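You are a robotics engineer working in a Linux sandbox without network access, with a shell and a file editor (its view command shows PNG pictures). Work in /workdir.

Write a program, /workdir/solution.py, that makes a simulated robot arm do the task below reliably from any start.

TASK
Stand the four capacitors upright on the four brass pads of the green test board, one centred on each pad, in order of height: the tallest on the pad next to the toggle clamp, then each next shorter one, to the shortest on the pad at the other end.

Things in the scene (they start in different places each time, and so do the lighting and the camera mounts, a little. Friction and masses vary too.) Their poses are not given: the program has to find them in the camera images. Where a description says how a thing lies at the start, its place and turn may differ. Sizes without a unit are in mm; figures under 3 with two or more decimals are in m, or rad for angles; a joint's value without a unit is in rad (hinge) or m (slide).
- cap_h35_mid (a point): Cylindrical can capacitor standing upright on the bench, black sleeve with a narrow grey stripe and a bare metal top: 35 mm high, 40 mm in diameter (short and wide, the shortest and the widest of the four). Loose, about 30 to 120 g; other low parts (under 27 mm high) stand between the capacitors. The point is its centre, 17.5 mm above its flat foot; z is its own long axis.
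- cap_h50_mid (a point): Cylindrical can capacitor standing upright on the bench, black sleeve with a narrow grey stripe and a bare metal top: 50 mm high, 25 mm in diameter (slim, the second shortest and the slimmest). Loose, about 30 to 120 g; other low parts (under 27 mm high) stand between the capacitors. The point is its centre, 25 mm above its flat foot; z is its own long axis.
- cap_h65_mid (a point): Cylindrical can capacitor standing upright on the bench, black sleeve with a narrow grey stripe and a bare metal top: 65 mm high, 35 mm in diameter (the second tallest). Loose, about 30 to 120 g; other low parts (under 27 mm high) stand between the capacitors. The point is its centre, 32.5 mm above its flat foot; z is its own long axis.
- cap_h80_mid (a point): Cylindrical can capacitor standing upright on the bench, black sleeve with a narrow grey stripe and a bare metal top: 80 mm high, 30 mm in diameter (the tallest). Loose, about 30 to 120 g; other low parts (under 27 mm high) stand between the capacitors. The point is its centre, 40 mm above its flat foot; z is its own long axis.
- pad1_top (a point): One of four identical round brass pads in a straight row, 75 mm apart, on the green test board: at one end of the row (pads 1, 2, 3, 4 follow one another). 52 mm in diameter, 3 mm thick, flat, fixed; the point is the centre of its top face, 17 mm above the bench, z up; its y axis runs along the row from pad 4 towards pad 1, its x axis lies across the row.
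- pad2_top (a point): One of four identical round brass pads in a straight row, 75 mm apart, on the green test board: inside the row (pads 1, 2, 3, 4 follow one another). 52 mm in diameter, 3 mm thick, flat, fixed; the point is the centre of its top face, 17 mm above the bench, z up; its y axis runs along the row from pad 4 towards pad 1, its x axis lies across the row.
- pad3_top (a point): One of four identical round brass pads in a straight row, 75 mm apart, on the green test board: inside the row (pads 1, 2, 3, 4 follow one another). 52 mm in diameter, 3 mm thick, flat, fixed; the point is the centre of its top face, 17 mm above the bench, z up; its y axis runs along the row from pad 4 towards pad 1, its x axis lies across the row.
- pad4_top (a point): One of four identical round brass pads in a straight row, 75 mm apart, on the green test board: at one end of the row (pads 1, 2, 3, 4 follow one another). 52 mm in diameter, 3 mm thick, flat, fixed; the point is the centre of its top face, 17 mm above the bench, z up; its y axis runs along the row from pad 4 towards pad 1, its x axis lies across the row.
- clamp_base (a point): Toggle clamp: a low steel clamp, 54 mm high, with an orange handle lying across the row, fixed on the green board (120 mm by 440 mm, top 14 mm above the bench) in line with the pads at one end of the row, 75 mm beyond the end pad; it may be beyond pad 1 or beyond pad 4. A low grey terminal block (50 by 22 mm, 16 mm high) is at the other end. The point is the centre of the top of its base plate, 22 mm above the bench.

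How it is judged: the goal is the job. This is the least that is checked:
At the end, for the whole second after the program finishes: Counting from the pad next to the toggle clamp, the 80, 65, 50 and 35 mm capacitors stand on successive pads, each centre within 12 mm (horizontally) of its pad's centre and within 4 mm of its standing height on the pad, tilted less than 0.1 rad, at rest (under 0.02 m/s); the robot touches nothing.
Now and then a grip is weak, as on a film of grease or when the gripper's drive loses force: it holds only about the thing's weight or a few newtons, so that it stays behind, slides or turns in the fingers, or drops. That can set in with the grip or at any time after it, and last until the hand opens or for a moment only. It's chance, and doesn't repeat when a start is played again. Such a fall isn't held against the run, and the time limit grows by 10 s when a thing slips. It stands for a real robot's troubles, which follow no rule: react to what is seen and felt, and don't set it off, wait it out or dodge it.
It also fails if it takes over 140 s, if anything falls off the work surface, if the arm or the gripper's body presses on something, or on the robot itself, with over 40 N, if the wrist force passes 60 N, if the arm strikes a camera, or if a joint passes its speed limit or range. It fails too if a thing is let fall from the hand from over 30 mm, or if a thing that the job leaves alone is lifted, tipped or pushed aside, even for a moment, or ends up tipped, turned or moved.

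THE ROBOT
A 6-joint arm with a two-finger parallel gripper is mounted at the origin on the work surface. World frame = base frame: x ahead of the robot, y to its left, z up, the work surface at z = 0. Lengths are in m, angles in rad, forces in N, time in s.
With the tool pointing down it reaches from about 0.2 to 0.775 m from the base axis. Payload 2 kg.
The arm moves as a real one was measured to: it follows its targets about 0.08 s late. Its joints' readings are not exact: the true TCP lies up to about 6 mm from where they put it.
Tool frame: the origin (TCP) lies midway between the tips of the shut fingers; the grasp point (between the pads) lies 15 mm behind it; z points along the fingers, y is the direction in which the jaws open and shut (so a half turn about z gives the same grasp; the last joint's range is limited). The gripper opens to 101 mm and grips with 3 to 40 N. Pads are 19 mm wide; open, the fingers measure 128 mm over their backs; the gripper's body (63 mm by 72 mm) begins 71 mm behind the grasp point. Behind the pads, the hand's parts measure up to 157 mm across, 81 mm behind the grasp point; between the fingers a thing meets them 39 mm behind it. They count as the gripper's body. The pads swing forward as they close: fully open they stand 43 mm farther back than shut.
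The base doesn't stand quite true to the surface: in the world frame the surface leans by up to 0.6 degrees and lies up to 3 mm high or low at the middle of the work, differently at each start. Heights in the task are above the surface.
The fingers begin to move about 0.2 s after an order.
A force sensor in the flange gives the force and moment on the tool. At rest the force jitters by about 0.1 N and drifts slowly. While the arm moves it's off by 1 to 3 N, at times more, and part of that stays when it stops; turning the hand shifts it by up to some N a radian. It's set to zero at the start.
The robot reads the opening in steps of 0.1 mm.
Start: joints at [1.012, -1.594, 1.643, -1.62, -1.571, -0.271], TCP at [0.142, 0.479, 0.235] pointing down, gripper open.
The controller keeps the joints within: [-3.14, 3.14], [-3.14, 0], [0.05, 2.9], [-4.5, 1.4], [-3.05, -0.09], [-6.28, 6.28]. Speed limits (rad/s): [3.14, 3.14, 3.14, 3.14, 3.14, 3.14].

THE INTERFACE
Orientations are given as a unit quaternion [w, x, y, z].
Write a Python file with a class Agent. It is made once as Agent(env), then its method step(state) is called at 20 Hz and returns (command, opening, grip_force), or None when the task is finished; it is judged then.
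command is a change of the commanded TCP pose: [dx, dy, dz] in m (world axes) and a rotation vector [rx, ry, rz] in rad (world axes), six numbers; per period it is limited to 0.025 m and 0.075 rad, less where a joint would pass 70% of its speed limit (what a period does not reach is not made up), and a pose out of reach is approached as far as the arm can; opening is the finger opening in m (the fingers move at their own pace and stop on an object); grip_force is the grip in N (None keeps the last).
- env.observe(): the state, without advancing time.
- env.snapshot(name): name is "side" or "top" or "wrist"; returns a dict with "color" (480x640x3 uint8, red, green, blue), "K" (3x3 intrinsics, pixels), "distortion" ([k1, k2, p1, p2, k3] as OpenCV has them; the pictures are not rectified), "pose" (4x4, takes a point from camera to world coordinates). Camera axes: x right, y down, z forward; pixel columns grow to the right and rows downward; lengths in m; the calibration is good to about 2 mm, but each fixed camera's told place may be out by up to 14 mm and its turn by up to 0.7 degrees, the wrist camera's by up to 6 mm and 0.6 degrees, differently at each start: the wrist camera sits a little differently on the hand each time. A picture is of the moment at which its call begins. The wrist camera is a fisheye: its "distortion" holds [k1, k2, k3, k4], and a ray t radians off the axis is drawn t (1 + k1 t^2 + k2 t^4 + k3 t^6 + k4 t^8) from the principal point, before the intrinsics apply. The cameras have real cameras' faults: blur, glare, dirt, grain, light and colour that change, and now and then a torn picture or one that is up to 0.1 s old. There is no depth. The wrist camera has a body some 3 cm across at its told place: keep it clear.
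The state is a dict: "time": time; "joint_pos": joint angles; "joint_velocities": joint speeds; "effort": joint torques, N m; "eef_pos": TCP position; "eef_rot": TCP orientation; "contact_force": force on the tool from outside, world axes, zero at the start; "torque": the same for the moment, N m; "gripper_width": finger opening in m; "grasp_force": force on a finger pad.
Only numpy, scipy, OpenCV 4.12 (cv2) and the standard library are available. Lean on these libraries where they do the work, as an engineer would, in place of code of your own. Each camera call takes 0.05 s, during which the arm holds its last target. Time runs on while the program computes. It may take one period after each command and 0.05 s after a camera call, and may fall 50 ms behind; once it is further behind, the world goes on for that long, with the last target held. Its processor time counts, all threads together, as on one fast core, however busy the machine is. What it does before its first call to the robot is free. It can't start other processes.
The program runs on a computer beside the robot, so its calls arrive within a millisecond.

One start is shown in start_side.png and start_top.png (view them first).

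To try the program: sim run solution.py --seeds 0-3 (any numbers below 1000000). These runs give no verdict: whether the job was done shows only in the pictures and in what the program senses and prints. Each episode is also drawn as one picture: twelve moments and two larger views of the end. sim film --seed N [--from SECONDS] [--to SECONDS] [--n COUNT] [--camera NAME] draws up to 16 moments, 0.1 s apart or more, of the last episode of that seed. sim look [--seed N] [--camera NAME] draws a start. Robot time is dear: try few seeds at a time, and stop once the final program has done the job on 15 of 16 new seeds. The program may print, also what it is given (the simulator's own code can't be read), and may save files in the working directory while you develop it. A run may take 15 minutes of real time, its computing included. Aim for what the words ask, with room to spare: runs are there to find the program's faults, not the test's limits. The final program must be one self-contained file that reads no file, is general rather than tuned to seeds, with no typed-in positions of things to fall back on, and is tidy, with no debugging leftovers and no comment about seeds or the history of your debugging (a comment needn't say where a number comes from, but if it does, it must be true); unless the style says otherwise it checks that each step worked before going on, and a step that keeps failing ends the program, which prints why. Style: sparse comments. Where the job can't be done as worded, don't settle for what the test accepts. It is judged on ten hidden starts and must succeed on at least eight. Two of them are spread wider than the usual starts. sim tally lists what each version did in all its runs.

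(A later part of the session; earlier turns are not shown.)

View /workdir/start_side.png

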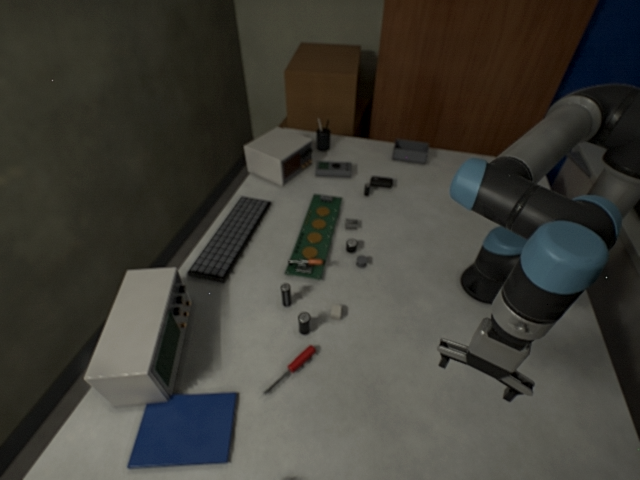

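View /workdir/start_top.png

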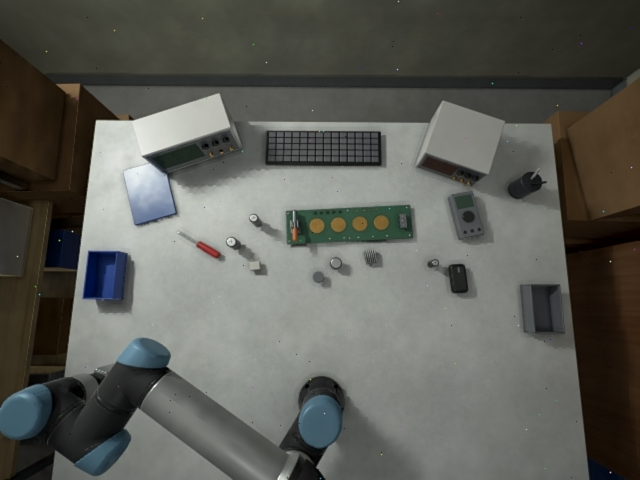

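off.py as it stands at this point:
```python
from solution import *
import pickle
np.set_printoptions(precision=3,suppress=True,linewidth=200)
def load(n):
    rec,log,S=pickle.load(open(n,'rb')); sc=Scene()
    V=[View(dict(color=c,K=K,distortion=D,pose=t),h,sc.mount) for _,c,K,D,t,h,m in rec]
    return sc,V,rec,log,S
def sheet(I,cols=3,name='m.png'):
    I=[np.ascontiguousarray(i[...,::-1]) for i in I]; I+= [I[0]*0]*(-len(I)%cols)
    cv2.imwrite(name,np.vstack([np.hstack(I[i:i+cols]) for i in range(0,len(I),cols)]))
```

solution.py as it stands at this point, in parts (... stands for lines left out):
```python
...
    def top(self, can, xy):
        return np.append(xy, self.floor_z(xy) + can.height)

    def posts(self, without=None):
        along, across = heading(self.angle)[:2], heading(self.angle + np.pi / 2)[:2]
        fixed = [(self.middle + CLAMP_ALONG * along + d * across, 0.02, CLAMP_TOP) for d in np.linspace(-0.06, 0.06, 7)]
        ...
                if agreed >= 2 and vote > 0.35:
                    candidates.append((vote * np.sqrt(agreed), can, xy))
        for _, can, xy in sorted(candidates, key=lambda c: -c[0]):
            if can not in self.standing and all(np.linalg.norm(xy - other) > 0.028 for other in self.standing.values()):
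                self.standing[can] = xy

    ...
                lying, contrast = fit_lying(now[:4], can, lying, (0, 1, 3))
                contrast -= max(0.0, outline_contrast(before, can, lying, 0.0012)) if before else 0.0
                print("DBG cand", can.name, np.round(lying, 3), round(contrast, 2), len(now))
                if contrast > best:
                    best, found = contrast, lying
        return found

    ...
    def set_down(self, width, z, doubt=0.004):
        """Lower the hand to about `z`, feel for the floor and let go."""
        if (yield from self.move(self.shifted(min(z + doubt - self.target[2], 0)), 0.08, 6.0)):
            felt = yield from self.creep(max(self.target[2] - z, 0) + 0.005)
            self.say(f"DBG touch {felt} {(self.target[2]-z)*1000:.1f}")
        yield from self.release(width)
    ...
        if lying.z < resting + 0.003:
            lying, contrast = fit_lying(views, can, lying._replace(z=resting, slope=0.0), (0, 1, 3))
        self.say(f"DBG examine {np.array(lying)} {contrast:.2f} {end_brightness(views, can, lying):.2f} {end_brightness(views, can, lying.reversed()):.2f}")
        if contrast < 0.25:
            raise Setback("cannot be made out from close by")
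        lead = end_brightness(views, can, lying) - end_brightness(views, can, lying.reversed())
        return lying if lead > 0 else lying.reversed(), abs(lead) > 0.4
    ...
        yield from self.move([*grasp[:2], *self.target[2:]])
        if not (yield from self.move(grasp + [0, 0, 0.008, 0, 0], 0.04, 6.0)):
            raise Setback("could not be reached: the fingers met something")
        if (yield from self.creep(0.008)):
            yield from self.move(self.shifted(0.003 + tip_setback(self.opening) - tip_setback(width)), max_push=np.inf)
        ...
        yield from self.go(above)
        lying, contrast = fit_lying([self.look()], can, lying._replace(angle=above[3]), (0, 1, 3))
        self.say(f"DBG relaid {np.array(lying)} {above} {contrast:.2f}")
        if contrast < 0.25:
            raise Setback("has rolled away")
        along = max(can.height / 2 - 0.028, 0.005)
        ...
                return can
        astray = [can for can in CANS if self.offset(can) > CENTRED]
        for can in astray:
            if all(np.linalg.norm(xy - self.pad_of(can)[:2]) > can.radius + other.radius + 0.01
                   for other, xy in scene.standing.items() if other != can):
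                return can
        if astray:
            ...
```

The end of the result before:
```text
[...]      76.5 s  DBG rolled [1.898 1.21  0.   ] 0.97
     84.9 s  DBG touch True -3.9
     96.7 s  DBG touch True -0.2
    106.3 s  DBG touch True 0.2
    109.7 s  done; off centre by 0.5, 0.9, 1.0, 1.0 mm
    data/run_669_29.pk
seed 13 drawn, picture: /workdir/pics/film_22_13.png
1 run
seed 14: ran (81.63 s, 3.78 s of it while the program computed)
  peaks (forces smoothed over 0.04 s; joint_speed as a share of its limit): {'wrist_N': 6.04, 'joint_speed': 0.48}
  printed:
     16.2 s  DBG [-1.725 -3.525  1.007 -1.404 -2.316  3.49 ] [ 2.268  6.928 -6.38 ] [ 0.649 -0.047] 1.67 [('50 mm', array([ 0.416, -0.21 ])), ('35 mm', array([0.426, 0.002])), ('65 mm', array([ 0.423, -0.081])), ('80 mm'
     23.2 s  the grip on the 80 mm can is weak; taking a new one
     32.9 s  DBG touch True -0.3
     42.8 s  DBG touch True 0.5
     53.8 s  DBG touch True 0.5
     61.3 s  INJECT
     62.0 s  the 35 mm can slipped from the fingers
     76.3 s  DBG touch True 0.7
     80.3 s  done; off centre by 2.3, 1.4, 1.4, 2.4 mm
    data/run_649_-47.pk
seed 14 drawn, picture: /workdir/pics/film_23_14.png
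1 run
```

```bash
cd /workdir; python3 -c "
from off import *
np.set_printoptions(threshold=100000,precision=4)
I=[]
for n,a,b in (('676_-55',63.5,70.3),('669_29',79,85.2)):
  sc,V,rec,log,S=load(f'data/run_{n}.pk')
  print(log[(log[:,0]>a)&(log[:,0]<b)][::4,[0,3,4,5,6,7,8]])
  I+=[cv2.resize(r[1][120:320,200:460],None,fx=2.4,fy=2.4,interpolation=cv2.INTER_CUBIC) for r in rec if a-4.5<r[0]<b+3.5][:3]
sheet(I)
"; sim film --seed 12 --from 63 --to 71.5 --n 12 --camera wrist
```

View /workdir/m.png

```text
[[63.525   0.0139  2.1343  1.0107  1.3517  0.055   0.    ]
 [63.725   0.0127  2.4313  1.2567  1.644   0.055   0.    ]
 [63.925   0.0115  2.4594  1.5763  1.0835  0.055   0.    ]
 [64.125   0.0103  2.1304  1.5437  1.4036  0.055   0.    ]
 [64.325   0.0092  2.4884  1.2561  1.2687  0.055   0.    ]
 [64.525   0.008   2.3381  1.2846  1.0062  0.055   0.    ]
 [64.725   0.0075  2.7634  1.4652  0.987   0.055   0.    ]
 [64.925   0.0076  1.1786  0.6865  7.7263  0.034  23.0962]
 [65.125   0.0082  2.292   1.6607 -0.9895  0.034  22.9297]
 [65.325   0.0218  2.4086  1.9101 -1.948   0.034  22.9294]
 [65.525   0.0418  2.237   1.5557 -0.3643  0.034  22.9279]
 [65.725   0.047   2.7511  1.2238 -0.8112  0.034  22.9215]
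 [65.925   0.0469  2.2799  0.5871 -0.7811  0.034  22.9032]
 [66.125   0.0468  2.4471  0.7546 -1.4412  0.034  22.9343]
 [66.325   0.0467  2.8952  1.1853 -0.5438  0.034  22.9667]
 [66.525   0.0466  1.5943  0.6407 -1.2752  0.034  22.9864]
 [66.725   0.0467  2.5037  1.1407 -0.2327  0.034  22.9919]
 [66.925   0.0467  1.3848  0.5859 -0.7058  0.034  22.9982]
 [67.125   0.0468  2.6154  0.6819 -1.0952  0.034  23.0054]
 [67.325   0.0469  2.0587  0.9302 -1.3985  0.034  23.011 ]
 [67.525   0.0469  2.721   0.661  -1.1423  0.034  23.0123]
 [67.725   0.0462  2.5984  0.6435 -0.4156  0.034  23.0106]
 [67.925   0.036   2.2522  0.408  -2.1232  0.034  23.0136]
 [68.125   0.035   2.4517  0.3724 -1.0124  0.034  23.0123]
 [68.325   0.0346  2.3583  0.5857 -1.2486  0.034  23.0128]
 [68.525   0.0334  2.455  -0.0746 -1.3964  0.034  23.0131]
 [68.725   0.0322  2.1599  0.3626 -1.3855  0.034  23.0124]
 [68.925   0.0311  1.9921  0.2565 -1.3375  0.034  23.0123]
 [69.125   0.0299  2.1938  0.2309 -1.0802  0.034  23.0126]
 [69.325   0.0287  1.9183  0.2476 -0.936   0.034  23.0124]
 [69.525   0.0275  2.055   0.7978 -0.6705  0.034  23.0126]
 [69.725   0.0263  2.2585  0.5227 -0.9105  0.034  23.0124]
 [69.925   0.0251  1.9308  0.5111 -0.9483  0.034  23.0124]
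 [70.125   0.0244  0.2929  1.4677  5.0997  0.034  23.3994]]
[[79.0417  0.0148  0.677   2.9146 -0.2143  0.045   0.    ]
 [79.2417  0.0136  1.0824  2.756  -0.1384  0.045   0.    ]
 [79.4417  0.0124  0.7218  2.4841 -0.0037  0.045   0.    ]
 [79.6417  0.0114  1.0446  2.7097 -0.5623  0.045   0.    ]
 [79.8417  0.0114  1.1293  2.723  -0.4609  0.0336  0.    ]
 [80.0417  0.0116  0.5679  3.0539  2.8099  0.0236 22.2498]
 [80.2417  0.017   1.1554  2.9757 -1.7995  0.0236 22.0568]
 [80.4417  0.0373  0.5805  2.9359 -1.4214  0.0236 22.0592]
 [80.6417  0.0473  0.647   3.0242 -1.6008  0.0236 22.0554]
 [80.8417  0.0472  1.1146  3.562  -1.1101  0.0236 22.049 ]
 [81.0417  0.0471  1.3392  2.4684 -1.3343  0.0236 22.0651]
 [81.2417  0.0471  1.0625  2.3809 -1.7399  0.0236 22.0793]
 [81.4417  0.047  -0.0027 -0.0838 -0.36    0.0236 22.091 ]
 [81.6417  0.047   0.7799  0.3856  0.0817  0.0236 22.0954]
 [81.8417  0.0471 -0.3415 -1.5039 -1.2491  0.0236 22.0976]
 [82.0417  0.0473 -0.8079 -2.5018 -1.7176  0.0236 22.1001]
 [82.2417  0.0473 -0.0822 -2.3956 -2.6601  0.0236 22.1024]
 [82.4417  0.0473 -0.1824 -2.6868 -1.8463  0.0236 22.1036]
 [82.6417  0.0473 -0.4864 -2.2463 -1.2743  0.0236 22.1037]
 [82.8417  0.0384 -1.1647 -3.095  -2.8992  0.0236 22.1041]
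 [83.0417  0.0355 -1.0272 -3.2308 -2.0887  0.0236 22.1039]
 [83.2417  0.0353 -1.088  -2.8361 -1.683   0.0236 22.1041]
 [83.4417  0.0341 -0.8685 -3.081  -2.3466  0.0236 22.104 ]
 [83.6417  0.033  -0.7664 -2.951  -1.4967  0.0236 22.1041]
 [83.8417  0.0318 -0.8793 -3.0859 -2.1819  0.0236 22.1039]
 [84.0417  0.0306 -0.9685 -2.9468 -1.9466  0.0236 22.1039]
 [84.2417  0.0294 -1.0701 -2.7506 -1.4528  0.0236 22.1038]
 [84.4417  0.0282 -0.502  -2.9027 -1.5869  0.0236 22.1039]
 [84.6417  0.027  -0.6834 -2.4449 -1.6311  0.0236 22.1039]
 [84.8417  0.0258 -0.6148 -2.7495 -1.389   0.0236 22.1038]
 [85.0417  0.0256 -0.5733 -2.3796  1.1464  0.0236 22.2507]]
picture: /workdir/pics/part_2_12.png
```

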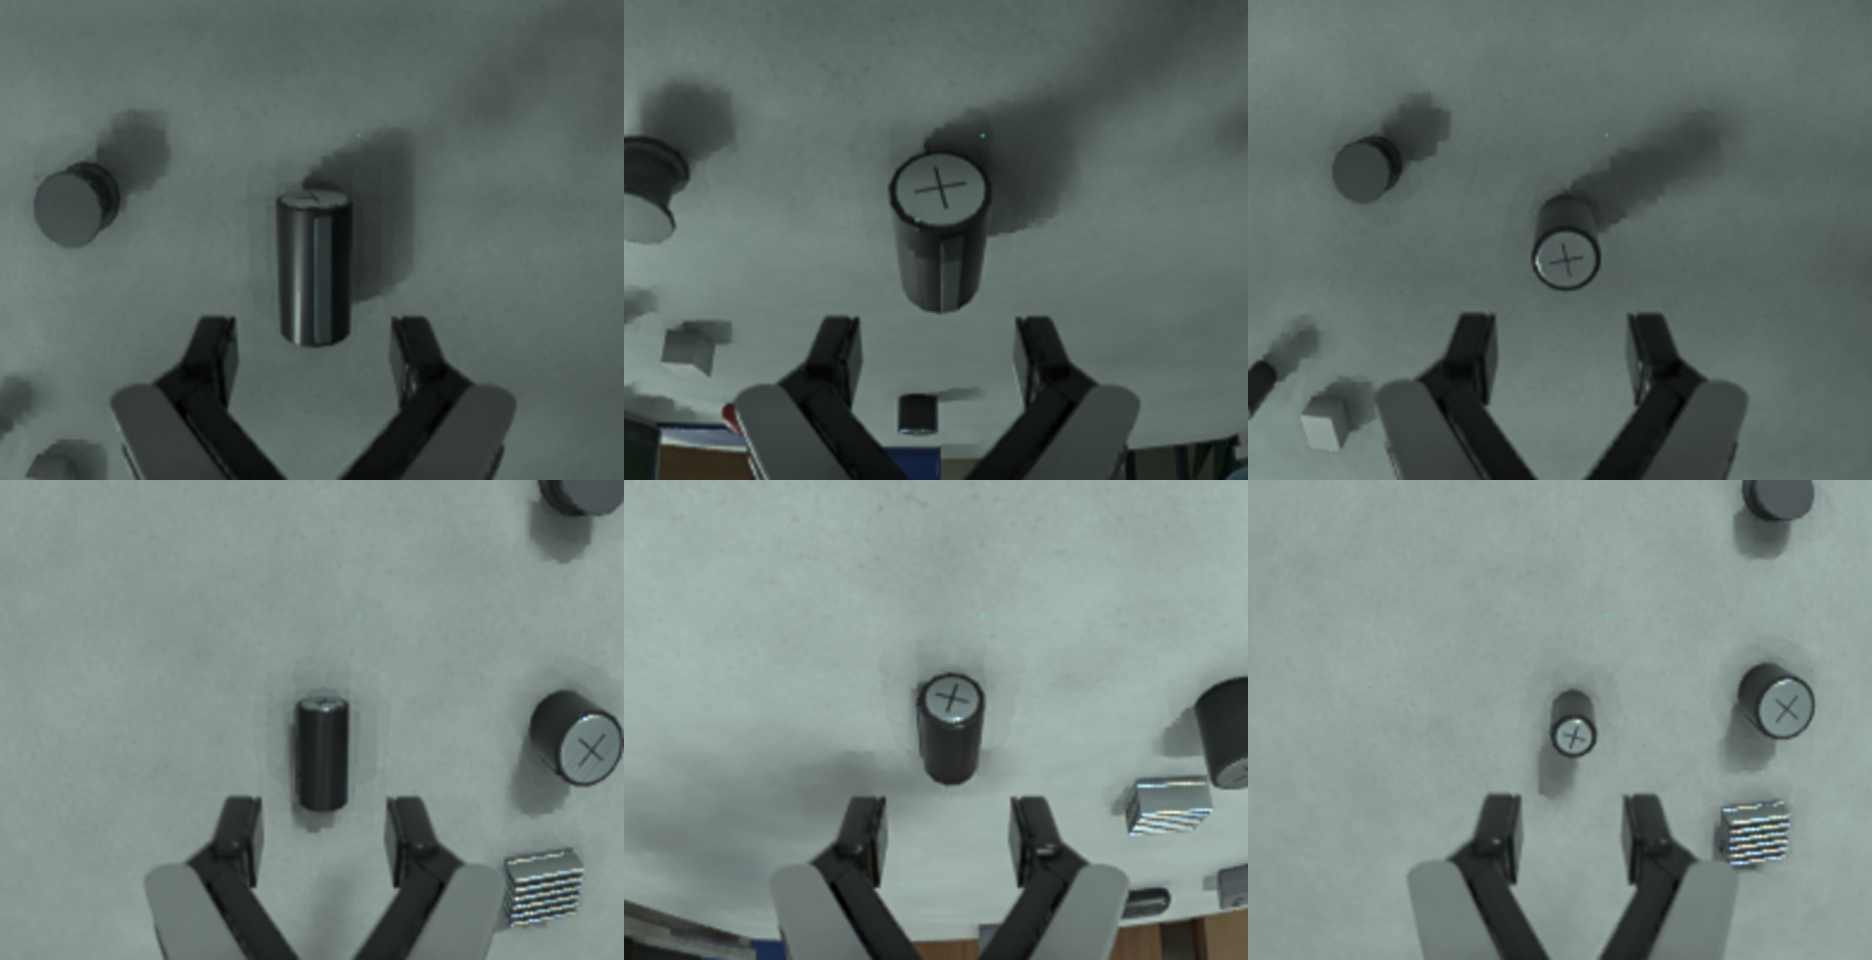

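```bash
cd /workdir; python3 - <<'E'
exec(open('ed.py').read())
rep("max(self.target[2] - z, 0) + 0.005)","max(self.target[2] - z, 0) + 0.009)")
rep("                if contrast > best:\n","                if contrast > best and self.has_room(can, lying.centre, -0.003):\n")
rep('''    def posts(self''','''    def has_room(self, can, point, margin):
        return all(np.linalg.norm(xy - point[:2]) > can.radius + other.radius + margin
                   for other, xy in self.standing.items() if other != can)

    def posts(self''')
rep('''if can not in self.standing and all(np.linalg.norm(xy - other) > 0.028 for other in self.standing.values()):''','''if can not in self.standing and self.has_room(can, xy, -0.003):''')
rep('''            if all(np.linalg.norm(xy - self.pad_of(can)[:2]) > can.radius + other.radius + 0.01
                   for other, xy in scene.standing.items() if other != can):''','''            if scene.has_room(can, self.pad_of(can), 0.01):''')
rep("        if contrast < 0.25:\n            raise Setback(\"cannot be","        if contrast < 0.25 or not self.scene.has_room(can, lying.centre, -0.003):\n            raise Setback(\"cannot be")
rep("felt = yield from self.creep","yield from self.creep")
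s=''.join(l for l in s.splitlines(True) if 'DBG' not in l)
s='''"""Stand four capacitors ("cans") on the pads of the test board, tallest next to the clamp.

The wrist camera surveys the bench and is calibrated on the pads and the cans' tops. Each can is
then gripped from above and set down by feel. A weak grip is renewed; a fallen can is stood up.
"""
'''+s
save()
E
awk 'length>120{print FILENAME": "FNR}' solution.py; python3 -m pyflakes solution.py 2>&1 | head; cat -n solution.py | sed -n '1,60p;270,520p'
```

```bash
cd /workdir; cat -n solution.py | sed -n '520,1000p'
```

```text
solution.py: 597
solution.py: 788
     1	"""Stand four capacitors ("cans") on the pads of the test board, tallest next to the clamp.
     2	
     3	The wrist camera surveys the bench and is calibrated on the pads and the cans' tops. Each can is
     4	then gripped from above and set down by feel. A weak grip is renewed; a fallen can is stood up.
     5	"""
     6	from collections import Counter, deque, namedtuple
     7	from functools import cached_property
     8	
     9	import cv2
    10	import numpy as np
    11	from scipy.linalg import null_space
    12	from scipy.ndimage import map_coordinates
    13	from scipy.optimize import least_squares, minimize
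    14	from scipy.spatial.transform import Rotation
    15	
    16	cv2.setNumThreads(1)
    17	
    18	Can = namedtuple("Can", "name height radius")
    19	CANS = [Can("80 mm", 0.080, 0.0150), Can("65 mm", 0.065, 0.0175),
    20	        Can("50 mm", 0.050, 0.0125), Can("35 mm", 0.035, 0.0200)]
    21	RIM = 0.003
    22	PAD_RADIUS, PAD_PITCH, PAD_TOP, BOARD_TOP = 0.026, 0.075, 0.017, 0.014
    23	CLAMP_ALONG, CLAMP_TOP, BLOCK_TOP = 0.1875, 0.068, 0.030
    24	BOARD_HALF = np.array([0.220, 0.060])
    25	UP = np.array([0.0, 0.0, 1.0])
    26	
    27	PERIOD = 0.05
    28	TRAVEL_Z, SURVEY_Z = 0.135, 0.17
    29	GRIP_FORCE = 25.0
    30	FINGER_GAP, TIGHT_GAP = 0.010, 0.006
    31	CAMERA_OFFSET = 0.093
    32	PICK_TILT = np.radians(40)
    33	CENTRED = 0.005
    34	MAX_TRIES = 8
    35	
    36	
    37	class Failure(Exception):
    38	    """The job cannot go on."""
    39	
    40	
    41	class Setback(Exception):
    42	    """A step went wrong: the can has to be found again."""
    43	
    44	
    45	def heading(angle):
    46	    return np.array([np.cos(angle), np.sin(angle), 0.0])
    47	
    48	
    49	def rigid(rotation, position):
    50	    pose = np.eye(4)
    51	    pose[:3, :3], pose[:3, 3] = rotation.as_matrix(), position
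    52	    return pose
    53	
    54	
    55	def apply(pose, points):
    56	    return points @ pose[:3, :3].T + pose[:3, 3]
    57	
    58	
    59	class Grid:
    60	    """A raster on a horizontal plane: columns run along x, rows along y."""
   270	        scores.append(np.tanh((outside - inside) / 0.3).mean())
   271	    return np.mean(scores)
   272	
   273	
   274	def fit_lying(views, can, lying, free=(0, 1, 2, 3, 4)):
   275	    """Refine the `free` fields of a fallen can's pose; gives the pose and its outline contrast."""
   276	    scale = np.diag([0.003, 0.003, 0.003, 0.1, 0.1])[list(free)]
   277	    for gap in (0.003, 0.0012):
   278	        start = np.array(lying)
   279	        fit = minimize(lambda p: -outline_contrast(views, can, Lying(*(start + p @ scale)), gap), np.zeros(len(free)),
   280	                       method="Nelder-Mead", options=dict(initial_simplex=np.eye(len(free) + 1, len(free), -1),
   281	                                                          xatol=0.1, fatol=0.003, maxfev=120))
   282	        lying = Lying(*(start + fit.x @ scale))
   283	    return lying, -fit.fun
   284	
   285	
   286	def end_brightness(views, can, lying):
   287	    """Brightness of the end face the axis points to, in the view that faces it best."""
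   288	    face = lying.centre + can.height / 2 * lying.axis
   289	    view = max(views, key=lambda v: lying.axis @ (v.pose[:3, 3] - face) / np.linalg.norm(v.pose[:3, 3] - face))
   290	    aside = heading(lying.angle + np.pi / 2)
   291	    spots = np.array([a * aside + b * np.cross(lying.axis, aside) for a in (-1, 0, 1) for b in (-1, -0.3, 0.3, 1)])
   292	    return np.median(view.read(view.grey, face + 0.4 * can.radius * spots)) - view.bench.mean()
   293	
   294	
   295	def pad_blobs(view, grid):
   296	    """Centres of round, pad-sized patches of brass."""
   297	    flat, seen = view.rectify(view.colour, grid, PAD_TOP, 0.95)
   298	    flat = cv2.GaussianBlur(flat, (0, 0), 1)
   299	    flat -= np.median(flat[seen], axis=0)
   300	    brass = (flat[..., 0] - flat[..., 2] > 0.25) & (flat[..., 0] - flat[..., 1] > -0.1) & seen
   301	    brass = cv2.morphologyEx(np.uint8(brass), cv2.MORPH_OPEN, np.ones((3, 3)))
   302	    found = []
   303	    for contour in cv2.findContours(brass, cv2.RETR_EXTERNAL, cv2.CHAIN_APPROX_NONE)[0]:
   304	        middle, radius = cv2.minEnclosingCircle(contour)
   305	        if abs(radius * grid.step - PAD_RADIUS) < 0.005 and cv2.contourArea(contour) > 0.7 * np.pi * radius ** 2:
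   306	            found.append(grid.point(middle))
   307	    return found
   308	
   309	
   310	def row_of_pads(middle, angle):
   311	    return middle[:2] + np.outer(PAD_PITCH * (1.5 - np.arange(4)), heading(angle)[:2])
   312	
   313	
   314	def find_row(views, grid):
   315	    """Middle and direction of the row of pads."""
   316	    blobs = np.array([b for view in views for b in pad_blobs(view, grid)]).reshape(-1, 2)
   317	    best, row = 0, None
   318	    for a in blobs:
   319	        for b in blobs:
   320	            if abs(np.linalg.norm(a - b) - 3 * PAD_PITCH) < 0.02:
   321	                guess = (a + b) / 2, np.arctan2(*(a - b)[::-1])
   322	                gaps = np.linalg.norm(row_of_pads(*guess)[:, None] - blobs, axis=2)
   323	                support = np.exp(-(gaps / 0.012) ** 2).sum(1)
   324	                if support.min() > 0.2 and support.sum() > best:
   325	                    best, row = support.sum(), guess
   326	    return row
   327	
   328	
   329	def tip_setback(opening):
   330	    """How far behind the TCP the finger tips stand at this opening."""
   331	    link, lean = 0.055, 0.058
   332	    return link * (np.sqrt(1 - lean ** 2) - np.sqrt(1 - (lean + opening / (2 * link)) ** 2))
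   333	
   334	
   335	def attitude(pose):
   336	    """A pose is [x, y, z, yaw, pitch]: yaw points to the camera's side, pitch turns about the jaws' axis."""
   337	    return Rotation.from_euler("ZYX", [pose[3], pose[4], np.pi])
   338	
   339	
   340	def nearest_turn(angle, near, period=np.pi):
   341	    return near + (angle - near + period / 2) % period - period / 2
   342	
   343	
   344	def hand_shape(opening):
   345	    """Points on the outside of the fingers, the body and the camera, in the tool frame."""
   346	    tip, half = -tip_setback(opening), opening / 2
   347	    fingers = [(x, side * y, tip - back)
   348	               for back, wide, thick in ((0, 0.014, 0.010), (0.02, 0.016, 0.010), (0.035, 0.030, 0.016),
   349	                                         (0.06, 0.030, 0.018))
   350	               for side in (-1, 1) for x in (-thick, thick) for y in (half, half + wide)]
   351	    body = [(x, y, z) for x in (-0.036, 0, 0.036) for y in (-0.036, 0, 0.036) for z in (-0.086, -0.12, -0.16, -0.2)]
   352	    camera = [(CAMERA_OFFSET + x, y, -0.174 + z) for x in (-0.02, 0.02) for y in (-0.02, 0.02) for z in (-0.02, 0.02)]
   353	    return np.array(fingers + body + camera)
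   354	
   355	
   356	def placed(points, pose):
   357	    return attitude(pose).apply(points) + pose[:3]
   358	
   359	
   360	def can_shape(can, centre, axis):
   361	    """Points round both ends of a can."""
   362	    across = null_space(axis[None]).T
   363	    return np.array([centre + end * can.height / 2 * axis + can.radius * heading(angle)[:2] @ across
   364	                     for end in (-1, 1) for angle in np.arange(12) * np.pi / 6])
   365	
   366	
   367	def clearance(points, posts):
   368	    """The least gap between points and upright posts, given as rows of x, y, radius, top."""
   369	    beside = np.linalg.norm(points[:, None, :2] - posts[:, :2], axis=2) - posts[:, 2]
   370	    return np.maximum(beside, points[:, 2:] - posts[:, 3]).min()
   371	
   372	
   373	class Scene:
   374	    """The bench, the board and the cans, as the wrist camera has seen them."""
   375	
   376	    def __init__(self):
   377	        self.grid = Grid((0.18, -0.62), (0.80, 0.62), 0.002)
   378	        self.fine = Grid((0.20, -0.60), (0.78, 0.60), 0.00125)
   379	        self.mount = np.zeros(6)
   380	        self.surface = np.zeros(3)
   381	        self.middle, self.angle = None, None
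   382	        self.clutter = np.ones(self.grid.x.shape, np.float32)
   383	        self.first_views = []
   384	        self.standing = {}
   385	
   386	    def bench_z(self, xy):
   387	        return self.surface[0] + (np.asarray(xy)[..., :2] - self.middle) @ self.surface[1:]
   388	
   389	    def on_board(self, xy, margin=0.0):
   390	        local = (np.asarray(xy)[..., :2] - self.middle) @ Rotation.from_euler("z", self.angle).as_matrix()[:2, :2]
   391	        return np.all(np.abs(local) < BOARD_HALF + margin, axis=-1)
   392	
   393	    def floor_z(self, xy):
   394	        on_pad = np.linalg.norm(row_of_pads(self.middle, self.angle) - xy[:2], axis=1).min() < PAD_RADIUS + 0.01
   395	        return self.bench_z(xy) + (PAD_TOP if on_pad else BOARD_TOP * self.on_board(xy))
   396	
   397	    def pad(self, index):
   398	        xy = row_of_pads(self.middle, self.angle)[index]
   399	        return np.append(xy, self.bench_z(xy) + PAD_TOP)
   400	
   401	    def top(self, can, xy):
   402	        return np.append(xy, self.floor_z(xy) + can.height)
   403	
   404	    def has_room(self, can, point, margin):
   405	        return all(np.linalg.norm(xy - point[:2]) > can.radius + other.radius + margin
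   406	                   for other, xy in self.standing.items() if other != can)
   407	
   408	    def posts(self, without=None):
   409	        along, across = heading(self.angle)[:2], heading(self.angle + np.pi / 2)[:2]
   410	        fixed = [(self.middle + CLAMP_ALONG * along + d * across, 0.02, CLAMP_TOP) for d in np.linspace(-0.06, 0.06, 7)]
   411	        fixed += [(self.middle - CLAMP_ALONG * along + d * across, 0.016, BLOCK_TOP) for d in (-0.015, 0, 0.015)]
   412	        rows = [(*xy, radius, self.bench_z(xy) + top) for xy, radius, top in fixed]
   413	        rows += [(*xy, can.radius, self.top(can, xy)[2]) for can, xy in self.standing.items() if can != without]
   414	        return np.array(rows)
   415	
   416	    def find_board(self, views):
   417	        row = find_row(views, self.grid)
   418	        if row is None:
   419	            return False
   420	        self.middle, self.angle = row
   421	        if not self.calibrate(views):
   422	            return False
   423	        ahead, behind = (self.orange_share(views, side) for side in (1, -1))
   424	        if behind > ahead:
   425	            self.angle += np.pi
   426	        return max(ahead, behind) > 0.02 + 2 * min(ahead, behind)
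   427	
   428	    def orange_share(self, views, side):
   429	        along, across = np.meshgrid(side * CLAMP_ALONG + np.linspace(-0.02, 0.02, 21), np.linspace(-0.07, 0.07, 57))
   430	        points = (np.append(self.middle, self.surface[0] + 0.045) + along[..., None] * heading(self.angle)
   431	                  + across[..., None] * heading(self.angle + np.pi / 2))
   432	        shares = []
   433	        for view in views:
   434	            if view.sees(points[28, 10]):
   435	                redness = view.colour[..., 0] - view.colour[..., 1]
   436	                shares.append(np.mean(view.read(redness, points) - np.median(redness) > 0.2))
   437	        return np.mean(shares) if shares else 0.0
   438	
   439	    def calibrate(self, views):
   440	        """Adjust the camera mount, the bench's plane, the board and the cans to all sightings at once."""
   441	        cans = list(self.standing)
   442	        heights = np.array([PAD_TOP] * 4 + [self.top(c, xy)[2] - self.bench_z(xy) for c, xy in self.standing.items()])
   443	
   444	        def landmarks(p):
   445	            self.mount[:], self.surface, self.middle, self.angle = p[:6], p[6:9], p[9:11], p[11]
   446	            xy = np.vstack([row_of_pads(self.middle, self.angle), p[12:].reshape(-1, 2)])
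   447	            return np.column_stack([xy, heights + self.bench_z(xy)])
   448	
   449	        guess = np.concatenate([self.mount, self.surface, self.middle, [self.angle], *self.standing.values()])
   450	        sightings = []
   451	        for view in views:
   452	            found = {}
   453	            for index, point in enumerate(landmarks(guess)):
   454	                centre = view.find_pad(point) if index < 4 else view.find_top(cans[index - 4], point)
   455	                if centre is not None:
   456	                    found[index] = view.project(centre)
   457	            if found:
   458	                sightings.append((view, list(found), np.array(list(found.values()))))
   459	        if sum(index < 4 for _, indices, _ in sightings for index in indices) < 6:
   460	            return False
   461	        spread = np.array([0.004] * 3 + [0.007] * 3 + [0.004, 0.008, 0.008])
   462	
   463	        def residuals(p):
   464	            points = landmarks(p)
   465	            misses = [(view.project(points[indices]) - pixels).ravel() / 0.4 for view, indices, pixels in sightings]
   466	            return np.concatenate(misses + [p[:9] / spread, (p[12:] - guess[12:]) / 0.02])
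   467	
   468	        fit = least_squares(residuals, guess, loss="soft_l1", x_scale=0.001)
   469	        self.standing = dict(zip(cans, landmarks(fit.x)[4:, :2]))
   470	        return np.median(np.abs(fit.fun)) < 2
   471	
   472	    def measure(self, can, xy, views):
   473	        """The can's place and the number of views that agree on it."""
   474	        tops = [view.find_top(can, self.top(can, xy)) for view in views]
   475	        tops = np.array([top[:2] for top in tops if top is not None])
   476	        if len(tops) == 0:
   477	            return xy, 0
   478	        middle = np.median(tops, axis=0)
   479	        return middle, int(np.sum(np.linalg.norm(tops - middle, axis=1) < 0.0025))
   480	
   481	    def find_standing(self, cans, views):
   482	        grid, candidates = self.fine, []
   483	        board = self.on_board(np.dstack([grid.x, grid.y]))
   484	        for can in cans:
   485	            votes = np.where(board, *[rim_votes(views, grid, can, self.surface[0] + z) for z in (PAD_TOP, 0)])
   486	            for _ in range(3):
   487	                xy, vote = grid.peak(votes)
   488	                votes[grid.distance(xy) < 0.02] = 0
   489	                xy, agreed = self.measure(can, xy, views)
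   490	                if agreed >= 2 and vote > 0.35:
   491	                    candidates.append((vote * np.sqrt(agreed), can, xy))
   492	        for _, can, xy in sorted(candidates, key=lambda c: -c[0]):
   493	            if can not in self.standing and self.has_room(can, xy, -0.003):
   494	                self.standing[can] = xy
   495	
   496	    def recheck(self, views):
   497	        """Update the cans these views show, and forget those that are gone."""
   498	        for can, xy in list(self.standing.items()):
   499	            place, agreed = self.measure(can, xy, views)
   500	            if agreed:
   501	                self.standing[can] = place
   502	            elif sum(view.sees(self.top(can, xy)) for view in views) >= 2:
   503	                del self.standing[can]
   504	
   505	    def find_lying(self, can, views):
   506	        """The best dark outline of the can's size that was not there in the first views."""
   507	        grid, angles = self.grid, np.radians(np.arange(0, 180, 15))
   508	        board = self.on_board(np.dstack([grid.x, grid.y]))
   509	        tones = [np.where(board, *[mean_tone(group, grid, self.surface[0] + z + can.radius) for z in (BOARD_TOP, 0)])
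   510	                 for group in (views, self.first_views)]
   511	        votes, old_votes = (bar_votes(tone, grid, can, angles) for tone in tones)
   512	        votes -= np.maximum(old_votes, 0)
   513	        best_votes = votes.max(0)
   514	        for xy in self.standing.values():
   515	            best_votes[grid.distance(xy) < 0.025] = -1
   516	        best, found = 0.33, None
   517	        for _ in range(6):
   518	            xy, _ = grid.peak(best_votes)
   519	            best_votes[grid.distance(xy) < 0.04] = -1
   520	            col, row = np.rint(grid.cell(xy)).astype(int)
```

```text
   520	            col, row = np.rint(grid.cell(xy)).astype(int)
   521	            lying = Lying(*xy, self.floor_z(xy) + can.radius, angles[votes[:, row, col].argmax()], 0.0)
   522	            now, before = ([v for v in group if v.sees(lying.centre)] for group in (views, self.first_views))
   523	            if now:
   524	                lying, contrast = fit_lying(now[:4], can, lying, (0, 1, 3))
   525	                contrast -= max(0.0, outline_contrast(before, can, lying, 0.0012)) if before else 0.0
   526	                if contrast > best and self.has_room(can, lying.centre, -0.003):
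   527	                    best, found = contrast, lying
   528	        return found
   529	
   530	    def map_clutter(self, views):
   531	        """Edges that all views put in the same place, at some low height, mark things on the bench."""
   532	        edges = np.zeros(self.grid.x.shape, np.float32)
   533	        for z in (0.010, 0.018, 0.026):
   534	            weakest = np.full_like(edges, np.inf)
   535	            for view in views:
   536	                flat, seen = view.rectify(view.colour, self.grid, self.surface[0] + z, 0.8)
   537	                flat = cv2.GaussianBlur(flat, (0, 0), 0.7)
   538	                slope = np.hypot(cv2.Sobel(flat, -1, 1, 0), cv2.Sobel(flat, -1, 0, 1)).max(2) / 8
   539	                weakest = np.where(seen, np.minimum(weakest, slope), weakest)
   540	            edges = np.maximum(edges, weakest)
   541	        self.clutter = np.minimum(self.clutter, np.clip((edges - 0.012) / 0.02, 0, 1))
   542	
   543	    def clutter_cost(self, own=(), radius=0.0, blur=0.008):
   544	        """The clutter, blurred, without the board's flat face and what lies within `radius` of the `own` points."""
   545	        clutter = self.clutter * ~self.on_board(np.dstack([self.grid.x, self.grid.y]), -0.01)
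   546	        for xy in own:
   547	            clutter[self.grid.distance(xy) < radius] = 0
   548	        return cv2.GaussianBlur(clutter, (0, 0), blur / self.grid.step)
   549	
   550	    def risk(self, can, pose, opening, cost):
   551	        """How near the hand at this pose comes to things other than the can."""
   552	        points = placed(hand_shape(opening), pose)
   553	        height = points[:, 2] - self.bench_z(points)
   554	        risk = 2 * max(0.0, 1 - clearance(points, self.posts(can)) / 0.02) ** 2
   555	        risk += 2 * np.any(self.on_board(points, 0.003) & (height < BOARD_TOP + 0.002))
   556	        clutter, low = self.grid.read(cost, points), height < 0.04
   557	        return risk + 0.1 * clutter.mean() + (clutter[low].mean() if low.any() else 0.0)
   558	
   559	    def plan_grasp(self, can, yaw_now):
   560	        xy = self.standing[can]
   561	        z = self.top(can, xy)[2] - min(0.032, can.height - 0.013) - tip_setback(2 * can.radius)
   562	        cost = self.clutter_cost([xy], can.radius + 0.008)
   563	        poses = [np.array([*xy, z, yaw, 0]) for yaw in self.angle % np.pi + np.radians(np.arange(-180, 1, 10))]
   564	        return min(poses, key=lambda pose: self.risk(can, pose, 2 * (can.radius + FINGER_GAP), cost)
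   565	                   + 0.01 * abs(pose[3] - yaw_now) + 0.02 * abs(np.sin(pose[3] - self.angle)))
   566	
   567	    def plan_lying_grasp(self, can, lying, yaw_now):
   568	        """A grip from above, across the sleeve or from end to end; gives the pose and the width gripped."""
   569	        inner = max(can.height / 2 - 0.012, 0.004)
   570	        cost = self.clutter_cost(lying.centre + np.linspace(-inner, inner, 9)[:, None] * lying.axis,
   571	                                 can.radius + 0.003, 0.004)
   572	        grips = [(along, 0.0, 2 * can.radius, 4 * abs(along)) for along in np.linspace(-inner, inner, 7)]
   573	        grips.append((0.0, np.pi / 2, can.height, 0.08))
   574	        options = []
   575	        for along, turn, width, penalty in grips:
   576	            point = lying.centre + along * lying.axis
   577	            for depth in (min(0.010, can.radius - 0.005), 0.002):
   578	                pose = np.array([*point[:2], point[2] - depth, nearest_turn(lying.angle + turn, yaw_now / 2), 0])
   579	                pose[2] -= tip_setback(width)
   580	                risk = max(self.risk(can, pose, opening, cost) for opening in (width, width + 2 * TIGHT_GAP))
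   581	                options.append((risk + penalty + 0.3 * (depth < 0.005), pose, width))
   582	        return min(options, key=lambda option: option[0])[1:]
   583	
   584	    def free_spot(self, can, near):
   585	        """Bare bench with room to tilt the hand to either side, and the direction of that tilt."""
   586	        cost, options = self.clutter_cost(blur=0.025), []
   587	        for reach in (0.30, 0.33, 0.36, 0.39):
   588	            for bearing in np.arange(-0.8, 0.81, 0.1):
   589	                spot, direction = reach * heading(bearing), bearing + np.pi / 2
   590	                swept = spot + np.linspace(-0.2, 0.2, 21)[:, None] * heading(direction) + 0.03 * UP
   591	                crowding = max(0.0, 1 - clearance(swept, self.posts(can)) / 0.09)
   592	                options.append((5 * self.grid.read(cost, swept[7:14]).max() + 2 * crowding
   593	                                + 0.3 * np.linalg.norm(spot[:2] - near[:2]), spot[:2], direction))
   594	        return min(options, key=lambda option: option[0])[1:]
   595	
   596	    def plan_carry(self, can, width, load, start, goal):
   597	        """The lowest way to above `goal` on which neither the hand nor its `load` (tool frame points) touches anything."""
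   598	        shape, posts = np.vstack([hand_shape(width), load]), self.posts(can)
   599	        front = np.append(-heading(nearest_turn(self.angle + np.pi / 2, 0)), [0, 0])
   600	        for foot in (0.045, 0.06, 0.08, 0.115):
   601	            first, last = start.copy(), goal.copy()
   602	            first[2] = last[2] = self.bench_z(goal) + foot + load[:, 2].max()
   603	            for way in [[first, last]] + [[first, last + d * front, last] for d in (0.08, 0.14)]:
   604	                poses = np.vstack([np.linspace(a, b, 30) for a, b in zip(way, way[1:])])
   605	                if clearance(np.vstack([placed(shape, pose) for pose in poses]), posts) > 0.012:
   606	                    return way
   607	        return [first, last]
   608	
   609	
   610	class Agent:
   611	    def __init__(self, env):
   612	        self.env = env
   613	        self.scene = Scene()
   614	        self.state = self.target = None
   615	        self.opening = 0.1
   616	        self.held_width = self.held_force = None
   617	        self.last_seen = {}
   618	        self.just_found = set()
   619	        self.job = self.run()
   620	
   621	    def step(self, state):
   622	        self.state = state
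   623	        try:
   624	            return next(self.job, None)
   625	        except Failure as failure:
   626	            print(f"Stopped: {failure}")
   627	            return None
   628	
   629	    def say(self, text):
   630	        print(f"{self.state['time']:5.1f} s  {text}")
   631	
   632	    # Motion
   633	
   634	    def hand(self):
   635	        return rigid(Rotation.from_quat(self.state["eef_rot"], scalar_first=True), self.state["eef_pos"])
   636	
   637	    def measured_pose(self, yaw_near):
   638	        hand = self.hand()
   639	        yaw = nearest_turn(np.arctan2(hand[0, 1], -hand[1, 1]), yaw_near, 2 * np.pi)
   640	        return np.array([*hand[:3, 3], yaw, np.arcsin(-hand[2, 0])])
   641	
   642	    def order(self, pose):
   643	        turn = (attitude(pose) * attitude(self.target).inv()).as_rotvec()
   644	        command = np.concatenate([pose[:3] - self.target[:3], turn])
   645	        self.target = np.array(pose)
   646	        return command, self.opening, GRIP_FORCE
   647	
   648	    def wait(self, seconds):
   649	        for _ in range(round(seconds / PERIOD)):
   650	            yield self.order(self.target)
   651	
   652	    def dropped(self):
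   653	        return self.held_width is not None and self.state["gripper_width"] < self.held_width - 0.005
   654	
   655	    def faltered(self):
   656	        return self.held_width is not None and self.state["grasp_force"] < 0.75 * self.held_force - 1
   657	
   658	    def move(self, goal, speed=0.4, max_push=15.0, watch_grip=False):
   659	        """Go straight to a pose. Gives False if cut short by a contact, a lost can or a weakening grip."""
   660	        start, change = self.target, np.array(goal) - self.target
   661	        distance = np.linalg.norm(change[:3])
   662	        seconds = np.pi / 2 * np.hypot(distance / speed, np.linalg.norm(change[3:]) / 1.35)
   663	        steps = int(max(seconds, np.pi * np.sqrt(distance / 3)) / PERIOD) + 1
   664	        forces = deque([self.state["contact_force"]], maxlen=6)
   665	        for share in (1 - np.cos(np.linspace(0, np.pi, steps + 1)[1:])) / 2:
   666	            yield self.order(start + share * change)
   667	            forces.append(self.state["contact_force"])
   668	            if np.linalg.norm(forces[-1] - forces[0]) > max_push:
   669	                yield self.order(self.measured_pose(self.target[3]))
   670	                return False
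   671	            if self.dropped() or watch_grip and self.faltered():
   672	                return False
   673	        return True
   674	
   675	    def go(self, goal, speed=0.4):
   676	        """A move through free space that ends at rest on the goal."""
   677	        for _ in range(3):
   678	            if not (yield from self.move(goal, speed)):
   679	                raise Failure("the hand met something in free space")
   680	            yield from self.wait(0.25)
   681	            reached = self.measured_pose(goal[3])
   682	            if np.all(np.abs(reached - goal) < [0.0015] * 3 + [0.01] * 2):
   683	                return
   684	            self.target = reached
   685	        raise Failure(f"the arm cannot reach {np.round(goal, 3)}")
   686	
   687	    def shifted(self, dz):
   688	        return self.target + [0, 0, dz, 0, 0]
   689	
   690	    def rise(self, z=TRAVEL_Z):
   691	        if self.target[2] < z:
   692	            yield from self.move(self.shifted(z - self.target[2]), 0.3, np.inf)
   693	
   694	    def creep(self, depth):
   695	        """Go slowly down by `depth`, or until something bears load; gives whether something did."""
   696	        yield from self.wait(0.15)
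   697	        forces = []
   698	        for _ in range(3):
   699	            yield from self.wait(PERIOD)
   700	            forces.append(self.state["contact_force"][2])
   701	        steps = int(depth / 0.0003) + 1
   702	        for _ in range(steps):
   703	            yield self.order(self.shifted(-depth / steps))
   704	            if self.state["contact_force"][2] - np.mean(forces) > 2.0:
   705	                yield self.order(self.shifted(self.state["eef_pos"][2] - self.target[2]))
   706	                return True
   707	        return False
   708	
   709	    def set_fingers(self, opening):
   710	        self.opening = opening
   711	        yield from self.wait(0.3)
   712	        for _ in range(40):
   713	            before = self.state["gripper_width"]
   714	            yield from self.wait(0.1)
   715	            if abs(self.state["gripper_width"] - before) < 0.0003:
   716	                return
   717	
   718	    def grip(self, width):
   719	        yield from self.set_fingers(0.0)
   720	        if abs(self.state["gripper_width"] - width) > 0.003:
   721	            return False
   722	        self.held_width, self.held_force = width, 0.9 * GRIP_FORCE
   723	        return True
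   724	
   725	    def release(self, width):
   726	        self.held_width = None
   727	        yield from self.set_fingers(min(width + 2 * TIGHT_GAP, 0.1))
   728	        if self.state["gripper_width"] < width + 0.004:
   729	            raise Failure("the fingers do not open")
   730	
   731	    def set_down(self, width, z, doubt=0.004):
   732	        """Lower the hand to about `z`, feel for the floor and let go."""
   733	        if (yield from self.move(self.shifted(min(z + doubt - self.target[2], 0)), 0.08, 6.0)):
   734	            yield from self.creep(max(self.target[2] - z, 0) + 0.009)
   735	        yield from self.release(width)
   736	
   737	    def back_off(self):
   738	        """Leave whatever is between the fingers where it is, and return to an upright hand up high."""
   739	        self.held_width = None
   740	        if self.state["grasp_force"] > 0 and self.state["gripper_width"] > 0.01:
   741	            yield from self.release(self.state["gripper_width"])
   742	        if abs(self.target[4]) > 0.01:
   743	            yield from self.move(self.target + [*attitude(self.target).apply([0, 0, -0.05]), 0, 0], 0.2, np.inf)
   744	        yield from self.rise()
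   745	        if abs(self.target[4]) > 0.01:
   746	            yield from self.move([*self.target[:4], 0])
   747	
   748	    # Seeing
   749	
   750	    def look(self):
   751	        shots = [self.env.snapshot("wrist") for _ in range(3)]
   752	        self.state = self.env.observe()
   753	        shot = dict(shots[-1], color=np.median([s["color"] for s in shots], axis=0))
   754	        return View(shot, self.hand(), self.scene.mount)
   755	
   756	    def look_from(self, stations):
   757	        """Pictures with the camera above each station: x, y and the hand's yaw."""
   758	        views = []
   759	        self.opening = 0.1
   760	        for x, y, yaw in stations:
   761	            xy = np.array([x, y]) - CAMERA_OFFSET * heading(yaw)[:2]
   762	            xy *= np.clip(np.linalg.norm(xy), 0.27, 0.74) / np.linalg.norm(xy)
   763	            yield from self.go(np.array([*xy, SURVEY_Z, yaw, 0]))
   764	            views.append(self.look())
   765	        return views
   766	
   767	    def sweep(self, x, count, half_width):
   768	        side = 1 if self.target[1] > 0 else -1
   769	        return (yield from self.look_from([(x, side * y, 0.0) for y in np.linspace(half_width, -half_width, count)]))
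   770	
   771	    def look_around(self, xy):
   772	        yaw = self.target[3]
   773	        ahead, aside = heading(yaw)[:2], heading(yaw + np.pi / 2)[:2]
   774	        offsets = (0.03, 0.09), (-0.11, 0.0), (0.03, -0.09)
   775	        return (yield from self.look_from([(*(xy + a * ahead + b * aside), yaw) for a, b in offsets]))
   776	
   777	    def survey(self):
   778	        scene = self.scene
   779	        views = yield from self.sweep(0.43, 5, 0.4)
   780	        row = find_row(views, scene.grid)
   781	        if row is None:
   782	            views += yield from self.sweep(0.58, 4, 0.25)
   783	            row = find_row(views, scene.grid)
   784	        if row is None:
   785	            raise Failure("the four pads are not to be seen")
   786	        for aside in (0.1, 0.03):
   787	            x, y = row[0] - [aside, 0]
   788	            views += yield from self.look_from([(x, y + dy, np.sign(dy) * np.pi / 2) for dy in (-0.24, -0.09, 0.09, 0.24)])
   789	            if scene.find_board(views):
   790	                break
   791	        else:
   792	            raise Failure("cannot make out the board and its clamp")
   793	        scene.find_standing(CANS, views)
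   794	        scene.calibrate(views)
   795	        scene.map_clutter(views)
   796	        scene.first_views = views
   797	
   798	    def search(self, can):
   799	        """Look for a can, first where it was last, then all over the bench. Gives its pose if it has fallen."""
   800	        scene, handled = self.scene, can in self.last_seen
   801	        views = [] if handled else list(scene.first_views)
   802	        looks = [self.look_around(self.last_seen[can])] if handled else []
   803	        for look in looks + [self.sweep(0.56, 5, 0.46), self.sweep(0.37, 5, 0.50)]:
   804	            views += yield from look
   805	            scene.recheck(views)
   806	            missing = [other for other in CANS if other not in scene.standing]
   807	            scene.find_standing(missing, views)
   808	            self.just_found = set(missing) & set(scene.standing)
   809	            lying = None if can in scene.standing else scene.find_lying(can, views)
   810	            if lying or can in scene.standing:
   811	                return lying
   812	        raise Failure(f"the {can.name} can is not to be found")
   813	
   814	    def examine(self, can, lying):
   815	        """View a fallen can from beyond both ends.
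   816	
   817	        Gives its pose, with the axis pointing to the metal top, and whether that end was told for sure.
   818	        """
   819	        yaw = nearest_turn(lying.angle + np.pi / 2, self.target[3] / 2)
   820	        offsets = [d * lying.axis - 0.03 * heading(yaw) for d in (0.19, 0.0, -0.19)]
   821	        views = yield from self.look_from([(*(lying.centre + offset)[:2], yaw) for offset in offsets])
   822	        self.scene.map_clutter(views)
   823	        lying, contrast = fit_lying(views, can, lying)
   824	        resting = self.scene.floor_z(lying.centre) + can.radius
   825	        if lying.z < resting + 0.003:
   826	            lying, contrast = fit_lying(views, can, lying._replace(z=resting, slope=0.0), (0, 1, 3))
   827	        if contrast < 0.25 or not self.scene.has_room(can, lying.centre, -0.003):
   828	            raise Setback("cannot be made out from close by")
   829	        lead = end_brightness(views, can, lying) - end_brightness(views, can, lying.reversed())
   830	        return lying if lead > 0 else lying.reversed(), abs(lead) > 0.4
   831	
   832	    def rolled(self, can, lying):
   833	        """How far a fallen can is seen to have rolled from `lying`."""
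   834	        now, contrast = fit_lying([self.look()], can, lying, (0, 1))
   835	        if contrast < 0.2:
   836	            raise Setback("has rolled away")
   837	        aside = heading(lying.angle + np.pi / 2)
   838	        return (now.centre - lying.centre) @ aside * aside
   839	
   840	    def sunk(self, can, top):
   841	        """How far the held can's top has sunk from its place `top` in the tool frame; None if it is not seen."""
   842	        view = self.look()
   843	        for depth in np.arange(0, 0.03, 0.005):
   844	            seen = view.find_top(can, apply(view.hand, top + depth * UP), masked=False, slack=0.0012)
   845	            if seen is not None:
   846	                eye, seen = apply(np.linalg.inv(view.hand), np.array([view.pose[:3, 3], seen]))
   847	                return eye[2] + (seen[2] - eye[2]) * (top[0] - eye[0]) / (seen[0] - eye[0]) - top[2]
   848	        return None
   849	
   850	    # Handling
   851	
   852	    def pick(self, can):
   853	        """Grip a standing can. Gives the place of its top in the tool frame."""
   854	        scene = self.scene
   855	        grasp = scene.plan_grasp(can, self.target[3])
   856	        top = scene.top(can, grasp[:2])
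   857	        self.opening = 2 * (can.radius + FINGER_GAP)
   858	        yield from self.go(np.array([*grasp[:2], TRAVEL_Z, *grasp[3:]]))
   859	        hover = self.shifted(top[2] + 0.015 - TRAVEL_Z)
   860	        if clearance(placed(hand_shape(self.opening), hover), scene.posts(can)) > 0.005:
   861	            yield from self.go(hover)
   862	        seen = self.look().find_top(can, top, masked=False, reach=0.006)
   863	        if seen is not None:
   864	            top, grasp[:2] = seen, seen[:2]
   865	        elif can not in self.just_found:
   866	            raise Setback("is not where it was seen")
   867	        self.just_found.discard(can)
   868	        yield from self.move([*grasp[:2], *self.target[2:]])
   869	        if not (yield from self.move(grasp, 0.08, 7.0)):
   870	            raise Setback("could not be reached: the fingers met something")
   871	        if not (yield from self.grip(2 * can.radius)):
   872	            raise Setback("was not gripped")
   873	        seen = self.look().find_top(can, top, masked=False)
   874	        return apply(np.linalg.inv(self.hand()), top if seen is None else seen)
   875	
   876	    def carry(self, can, way, speed=0.25, watch_grip=True):
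   877	        """Follow a way with the can in hand; gives False if the hand had to stop short."""
   878	        for pose in way:
   879	            lifting = pose[2] > self.target[2] + 0.002
   880	            arrived = yield from self.move(pose, 0.12 if lifting else speed, watch_grip=watch_grip)
   881	            self.last_seen[can] = self.target[:2]
   882	            if not arrived:
   883	                break
   884	        yield from self.wait(0.2)
   885	        if self.dropped():
   886	            raise Setback("slipped from the fingers")
   887	        return arrived
   888	
   889	    def deliver(self, can, width, load, goal):
   890	        """Carry a load to above `goal`, going on more gently if the grip weakens."""
   891	        for speed in (0.25, 0.15, 0.15):
   892	            self.held_force = self.state["grasp_force"]
   893	            if (yield from self.carry(can, self.scene.plan_carry(can, width, load(), self.target, goal), speed)):
   894	                return
   895	            self.say(f"the grip on the {can.name} can changed on the way")
   896	        raise Failure(f"the {can.name} can cannot be carried")
   897	
   898	    def transfer(self, can, spot):
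   899	        """Move a standing can to `spot` and check that it stands there."""
   900	        scene, width = self.scene, 2 * can.radius
   901	        self.last_seen[can] = scene.standing[can]
   902	        top = yield from self.pick(can)
   903	        home = self.target.copy()
   904	        goal = np.array([*spot[:2], spot[2] + can.height + top[2], nearest_turn(scene.angle, home[3]), 0])
   905	        goal[:2] -= attitude(goal).apply(top)[:2]
   906	
   907	        def load():
   908	            sunk = self.sunk(can, top)
   909	            return can_shape(can, top + (can.height / 2 + (0.02 if sunk is None else sunk)) * UP, UP)
   910	
   911	        firm = not self.faltered() and (yield from self.carry(can, [self.shifted(0.015)]))
   912	        sunk = self.sunk(can, top) or 0.0
   913	        if firm and sunk < 0.003 and not self.faltered():
   914	            yield from self.deliver(can, width, load, goal)
   915	            sunk = self.sunk(can, top)
   916	            yield from self.set_down(width, goal[2] + (sunk or 0.0), 0.03 if sunk is None else 0.004)
   917	        else:
   918	            self.say(f"the grip on the {can.name} can is weak; taking a new one")
   919	            lifted = self.target[2] > home[2] + sunk + 0.001
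   920	            yield from self.set_down(width, home[2] + sunk) if lifted else self.release(width)
   921	            spot = home
   922	        yield from self.rise()
   923	        yield from self.wait(0.2)
   924	        seen = self.look().find_top(can, scene.top(can, spot[:2]), masked=False, reach=0.006)
   925	        if seen is None:
   926	            raise Setback("is not seen where it was set down")
   927	        scene.standing[can] = seen[:2]
   928	
   929	    def grip_lying(self, grasp, width):
   930	        """Come down on a fallen can, feeling for the floor with the finger tips, and grip it."""
   931	        yield from self.move([*grasp[:2], *self.target[2:]])
   932	        if not (yield from self.move(grasp + [0, 0, 0.008, 0, 0], 0.04, 6.0)):
   933	            raise Setback("could not be reached: the fingers met something")
   934	        if (yield from self.creep(0.008)):
   935	            yield from self.move(self.shifted(0.003 + tip_setback(self.opening) - tip_setback(width)), max_push=np.inf)
   936	        if not (yield from self.grip(width)):
   937	            raise Setback("was not gripped")
   938	
   939	    def lay_clear(self, can, lying):
   940	        """Move a fallen can to bare bench, lying the way in which the hand can tilt; gives its new pose."""
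   941	        scene = self.scene
   942	        grasp, width = scene.plan_lying_grasp(can, lying, self.target[3])
   943	        self.opening = min(width + 2 * TIGHT_GAP, 0.1)
   944	        yield from self.go(np.array([*grasp[:2], TRAVEL_Z, *grasp[3:]]))
   945	        rolled = self.rolled(can, lying)
   946	        lying, grasp[:3] = lying.moved(rolled), grasp[:3] + rolled
   947	        yield from self.go(np.array([*grasp[:2], grasp[2] + can.radius + 0.03, *grasp[3:]]))
   948	        yield from self.grip_lying(grasp, width)
   949	        to_tool = np.linalg.inv(self.hand())
   950	        centre = apply(to_tool, lying.centre)
   951	        load = can_shape(can, centre, to_tool[:3, :3] @ lying.axis)
   952	        spot, direction = scene.free_spot(can, lying.centre)
   953	        turn = nearest_turn(direction - lying.angle, -grasp[3] / 4)
   954	        goal = np.array([*spot, scene.bench_z(spot) + load[:, 2].max(), grasp[3] + turn, 0])
   955	        goal[:2] -= attitude(goal).apply(centre)[:2]
   956	        yield from self.deliver(can, width, lambda: load, goal)
   957	        yield from self.set_down(width, goal[2], 0.006)
   958	        return Lying(*spot, scene.bench_z(spot) + can.radius, lying.angle + turn, 0.0)
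   959	
   960	    def stand_up(self, can, lying):
   961	        """Grip a fallen can with the hand tilted towards its top, and turn it upright."""
   962	        scene, width = self.scene, 2 * can.radius
   963	        yield from self.rise(0.07)
   964	        self.opening = width + 2 * FINGER_GAP
   965	        above = np.array([*lying.centre[:2], 0.07, nearest_turn(lying.angle, 0, 2 * np.pi), 0])
   966	        yield from self.go(above)
   967	        lying, contrast = fit_lying([self.look()], can, lying._replace(angle=above[3]), (0, 1, 3))
   968	        if contrast < 0.25:
   969	            raise Setback("has rolled away")
   970	        along = max(can.height / 2 - 0.028, 0.005)
   971	        grasp = np.array([*(lying.centre + along * lying.axis), lying.angle, PICK_TILT])
   972	        bite = min((can.radius - 0.010) / np.cos(PICK_TILT), 0.010)
   973	        grasp[:3] += attitude(grasp).apply([0, 0, bite + tip_setback(width)])
   974	        yield from self.go(grasp + [0, 0, can.radius + 0.025, 0, 0])
   975	        rolled = self.rolled(can, lying)
   976	        lying, grasp[:3] = lying.moved(rolled), grasp[:3] + rolled
   977	        yield from self.grip_lying(grasp, width)
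   978	        foot = apply(np.linalg.inv(self.hand()), lying.centre - can.height / 2 * lying.axis)
   979	        upright = np.array([*lying.centre[:2], scene.bench_z(lying.centre), lying.angle, PICK_TILT - np.pi / 2])
   980	        upright[:3] -= attitude(upright).apply(foot)
   981	        raised = upright + [0, 0, 0.018, 0, 0]
   982	        if not (yield from self.carry(can, [self.shifted(raised[2] - self.target[2]), raised], watch_grip=False)):
   983	            raise Setback("met something while being turned")
   984	        yield from self.set_down(width, upright[2], 0.006)
   985	        yield from self.back_off()
   986	        yield from self.go(np.array([*lying.centre[:2], TRAVEL_Z, lying.angle, 0]))
   987	        seen = self.look().find_top(can, scene.top(can, lying.centre[:2]), masked=False, reach=0.008)
   988	        if seen is None:
   989	            raise Setback("did not stay upright")
   990	        scene.standing[can] = seen[:2]
   991	
   992	    def recover(self, can):
   993	        lying = yield from self.search(can)
   994	        if lying:
   995	            self.say(f"the {can.name} can has fallen over; standing it up")
   996	            self.last_seen[can] = lying.centre[:2]
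   997	            lying, sure = yield from self.examine(can, lying)
   998	            lying = yield from self.lay_clear(can, lying)
   999	            if not sure:
  1000	                yield from self.rise()
```

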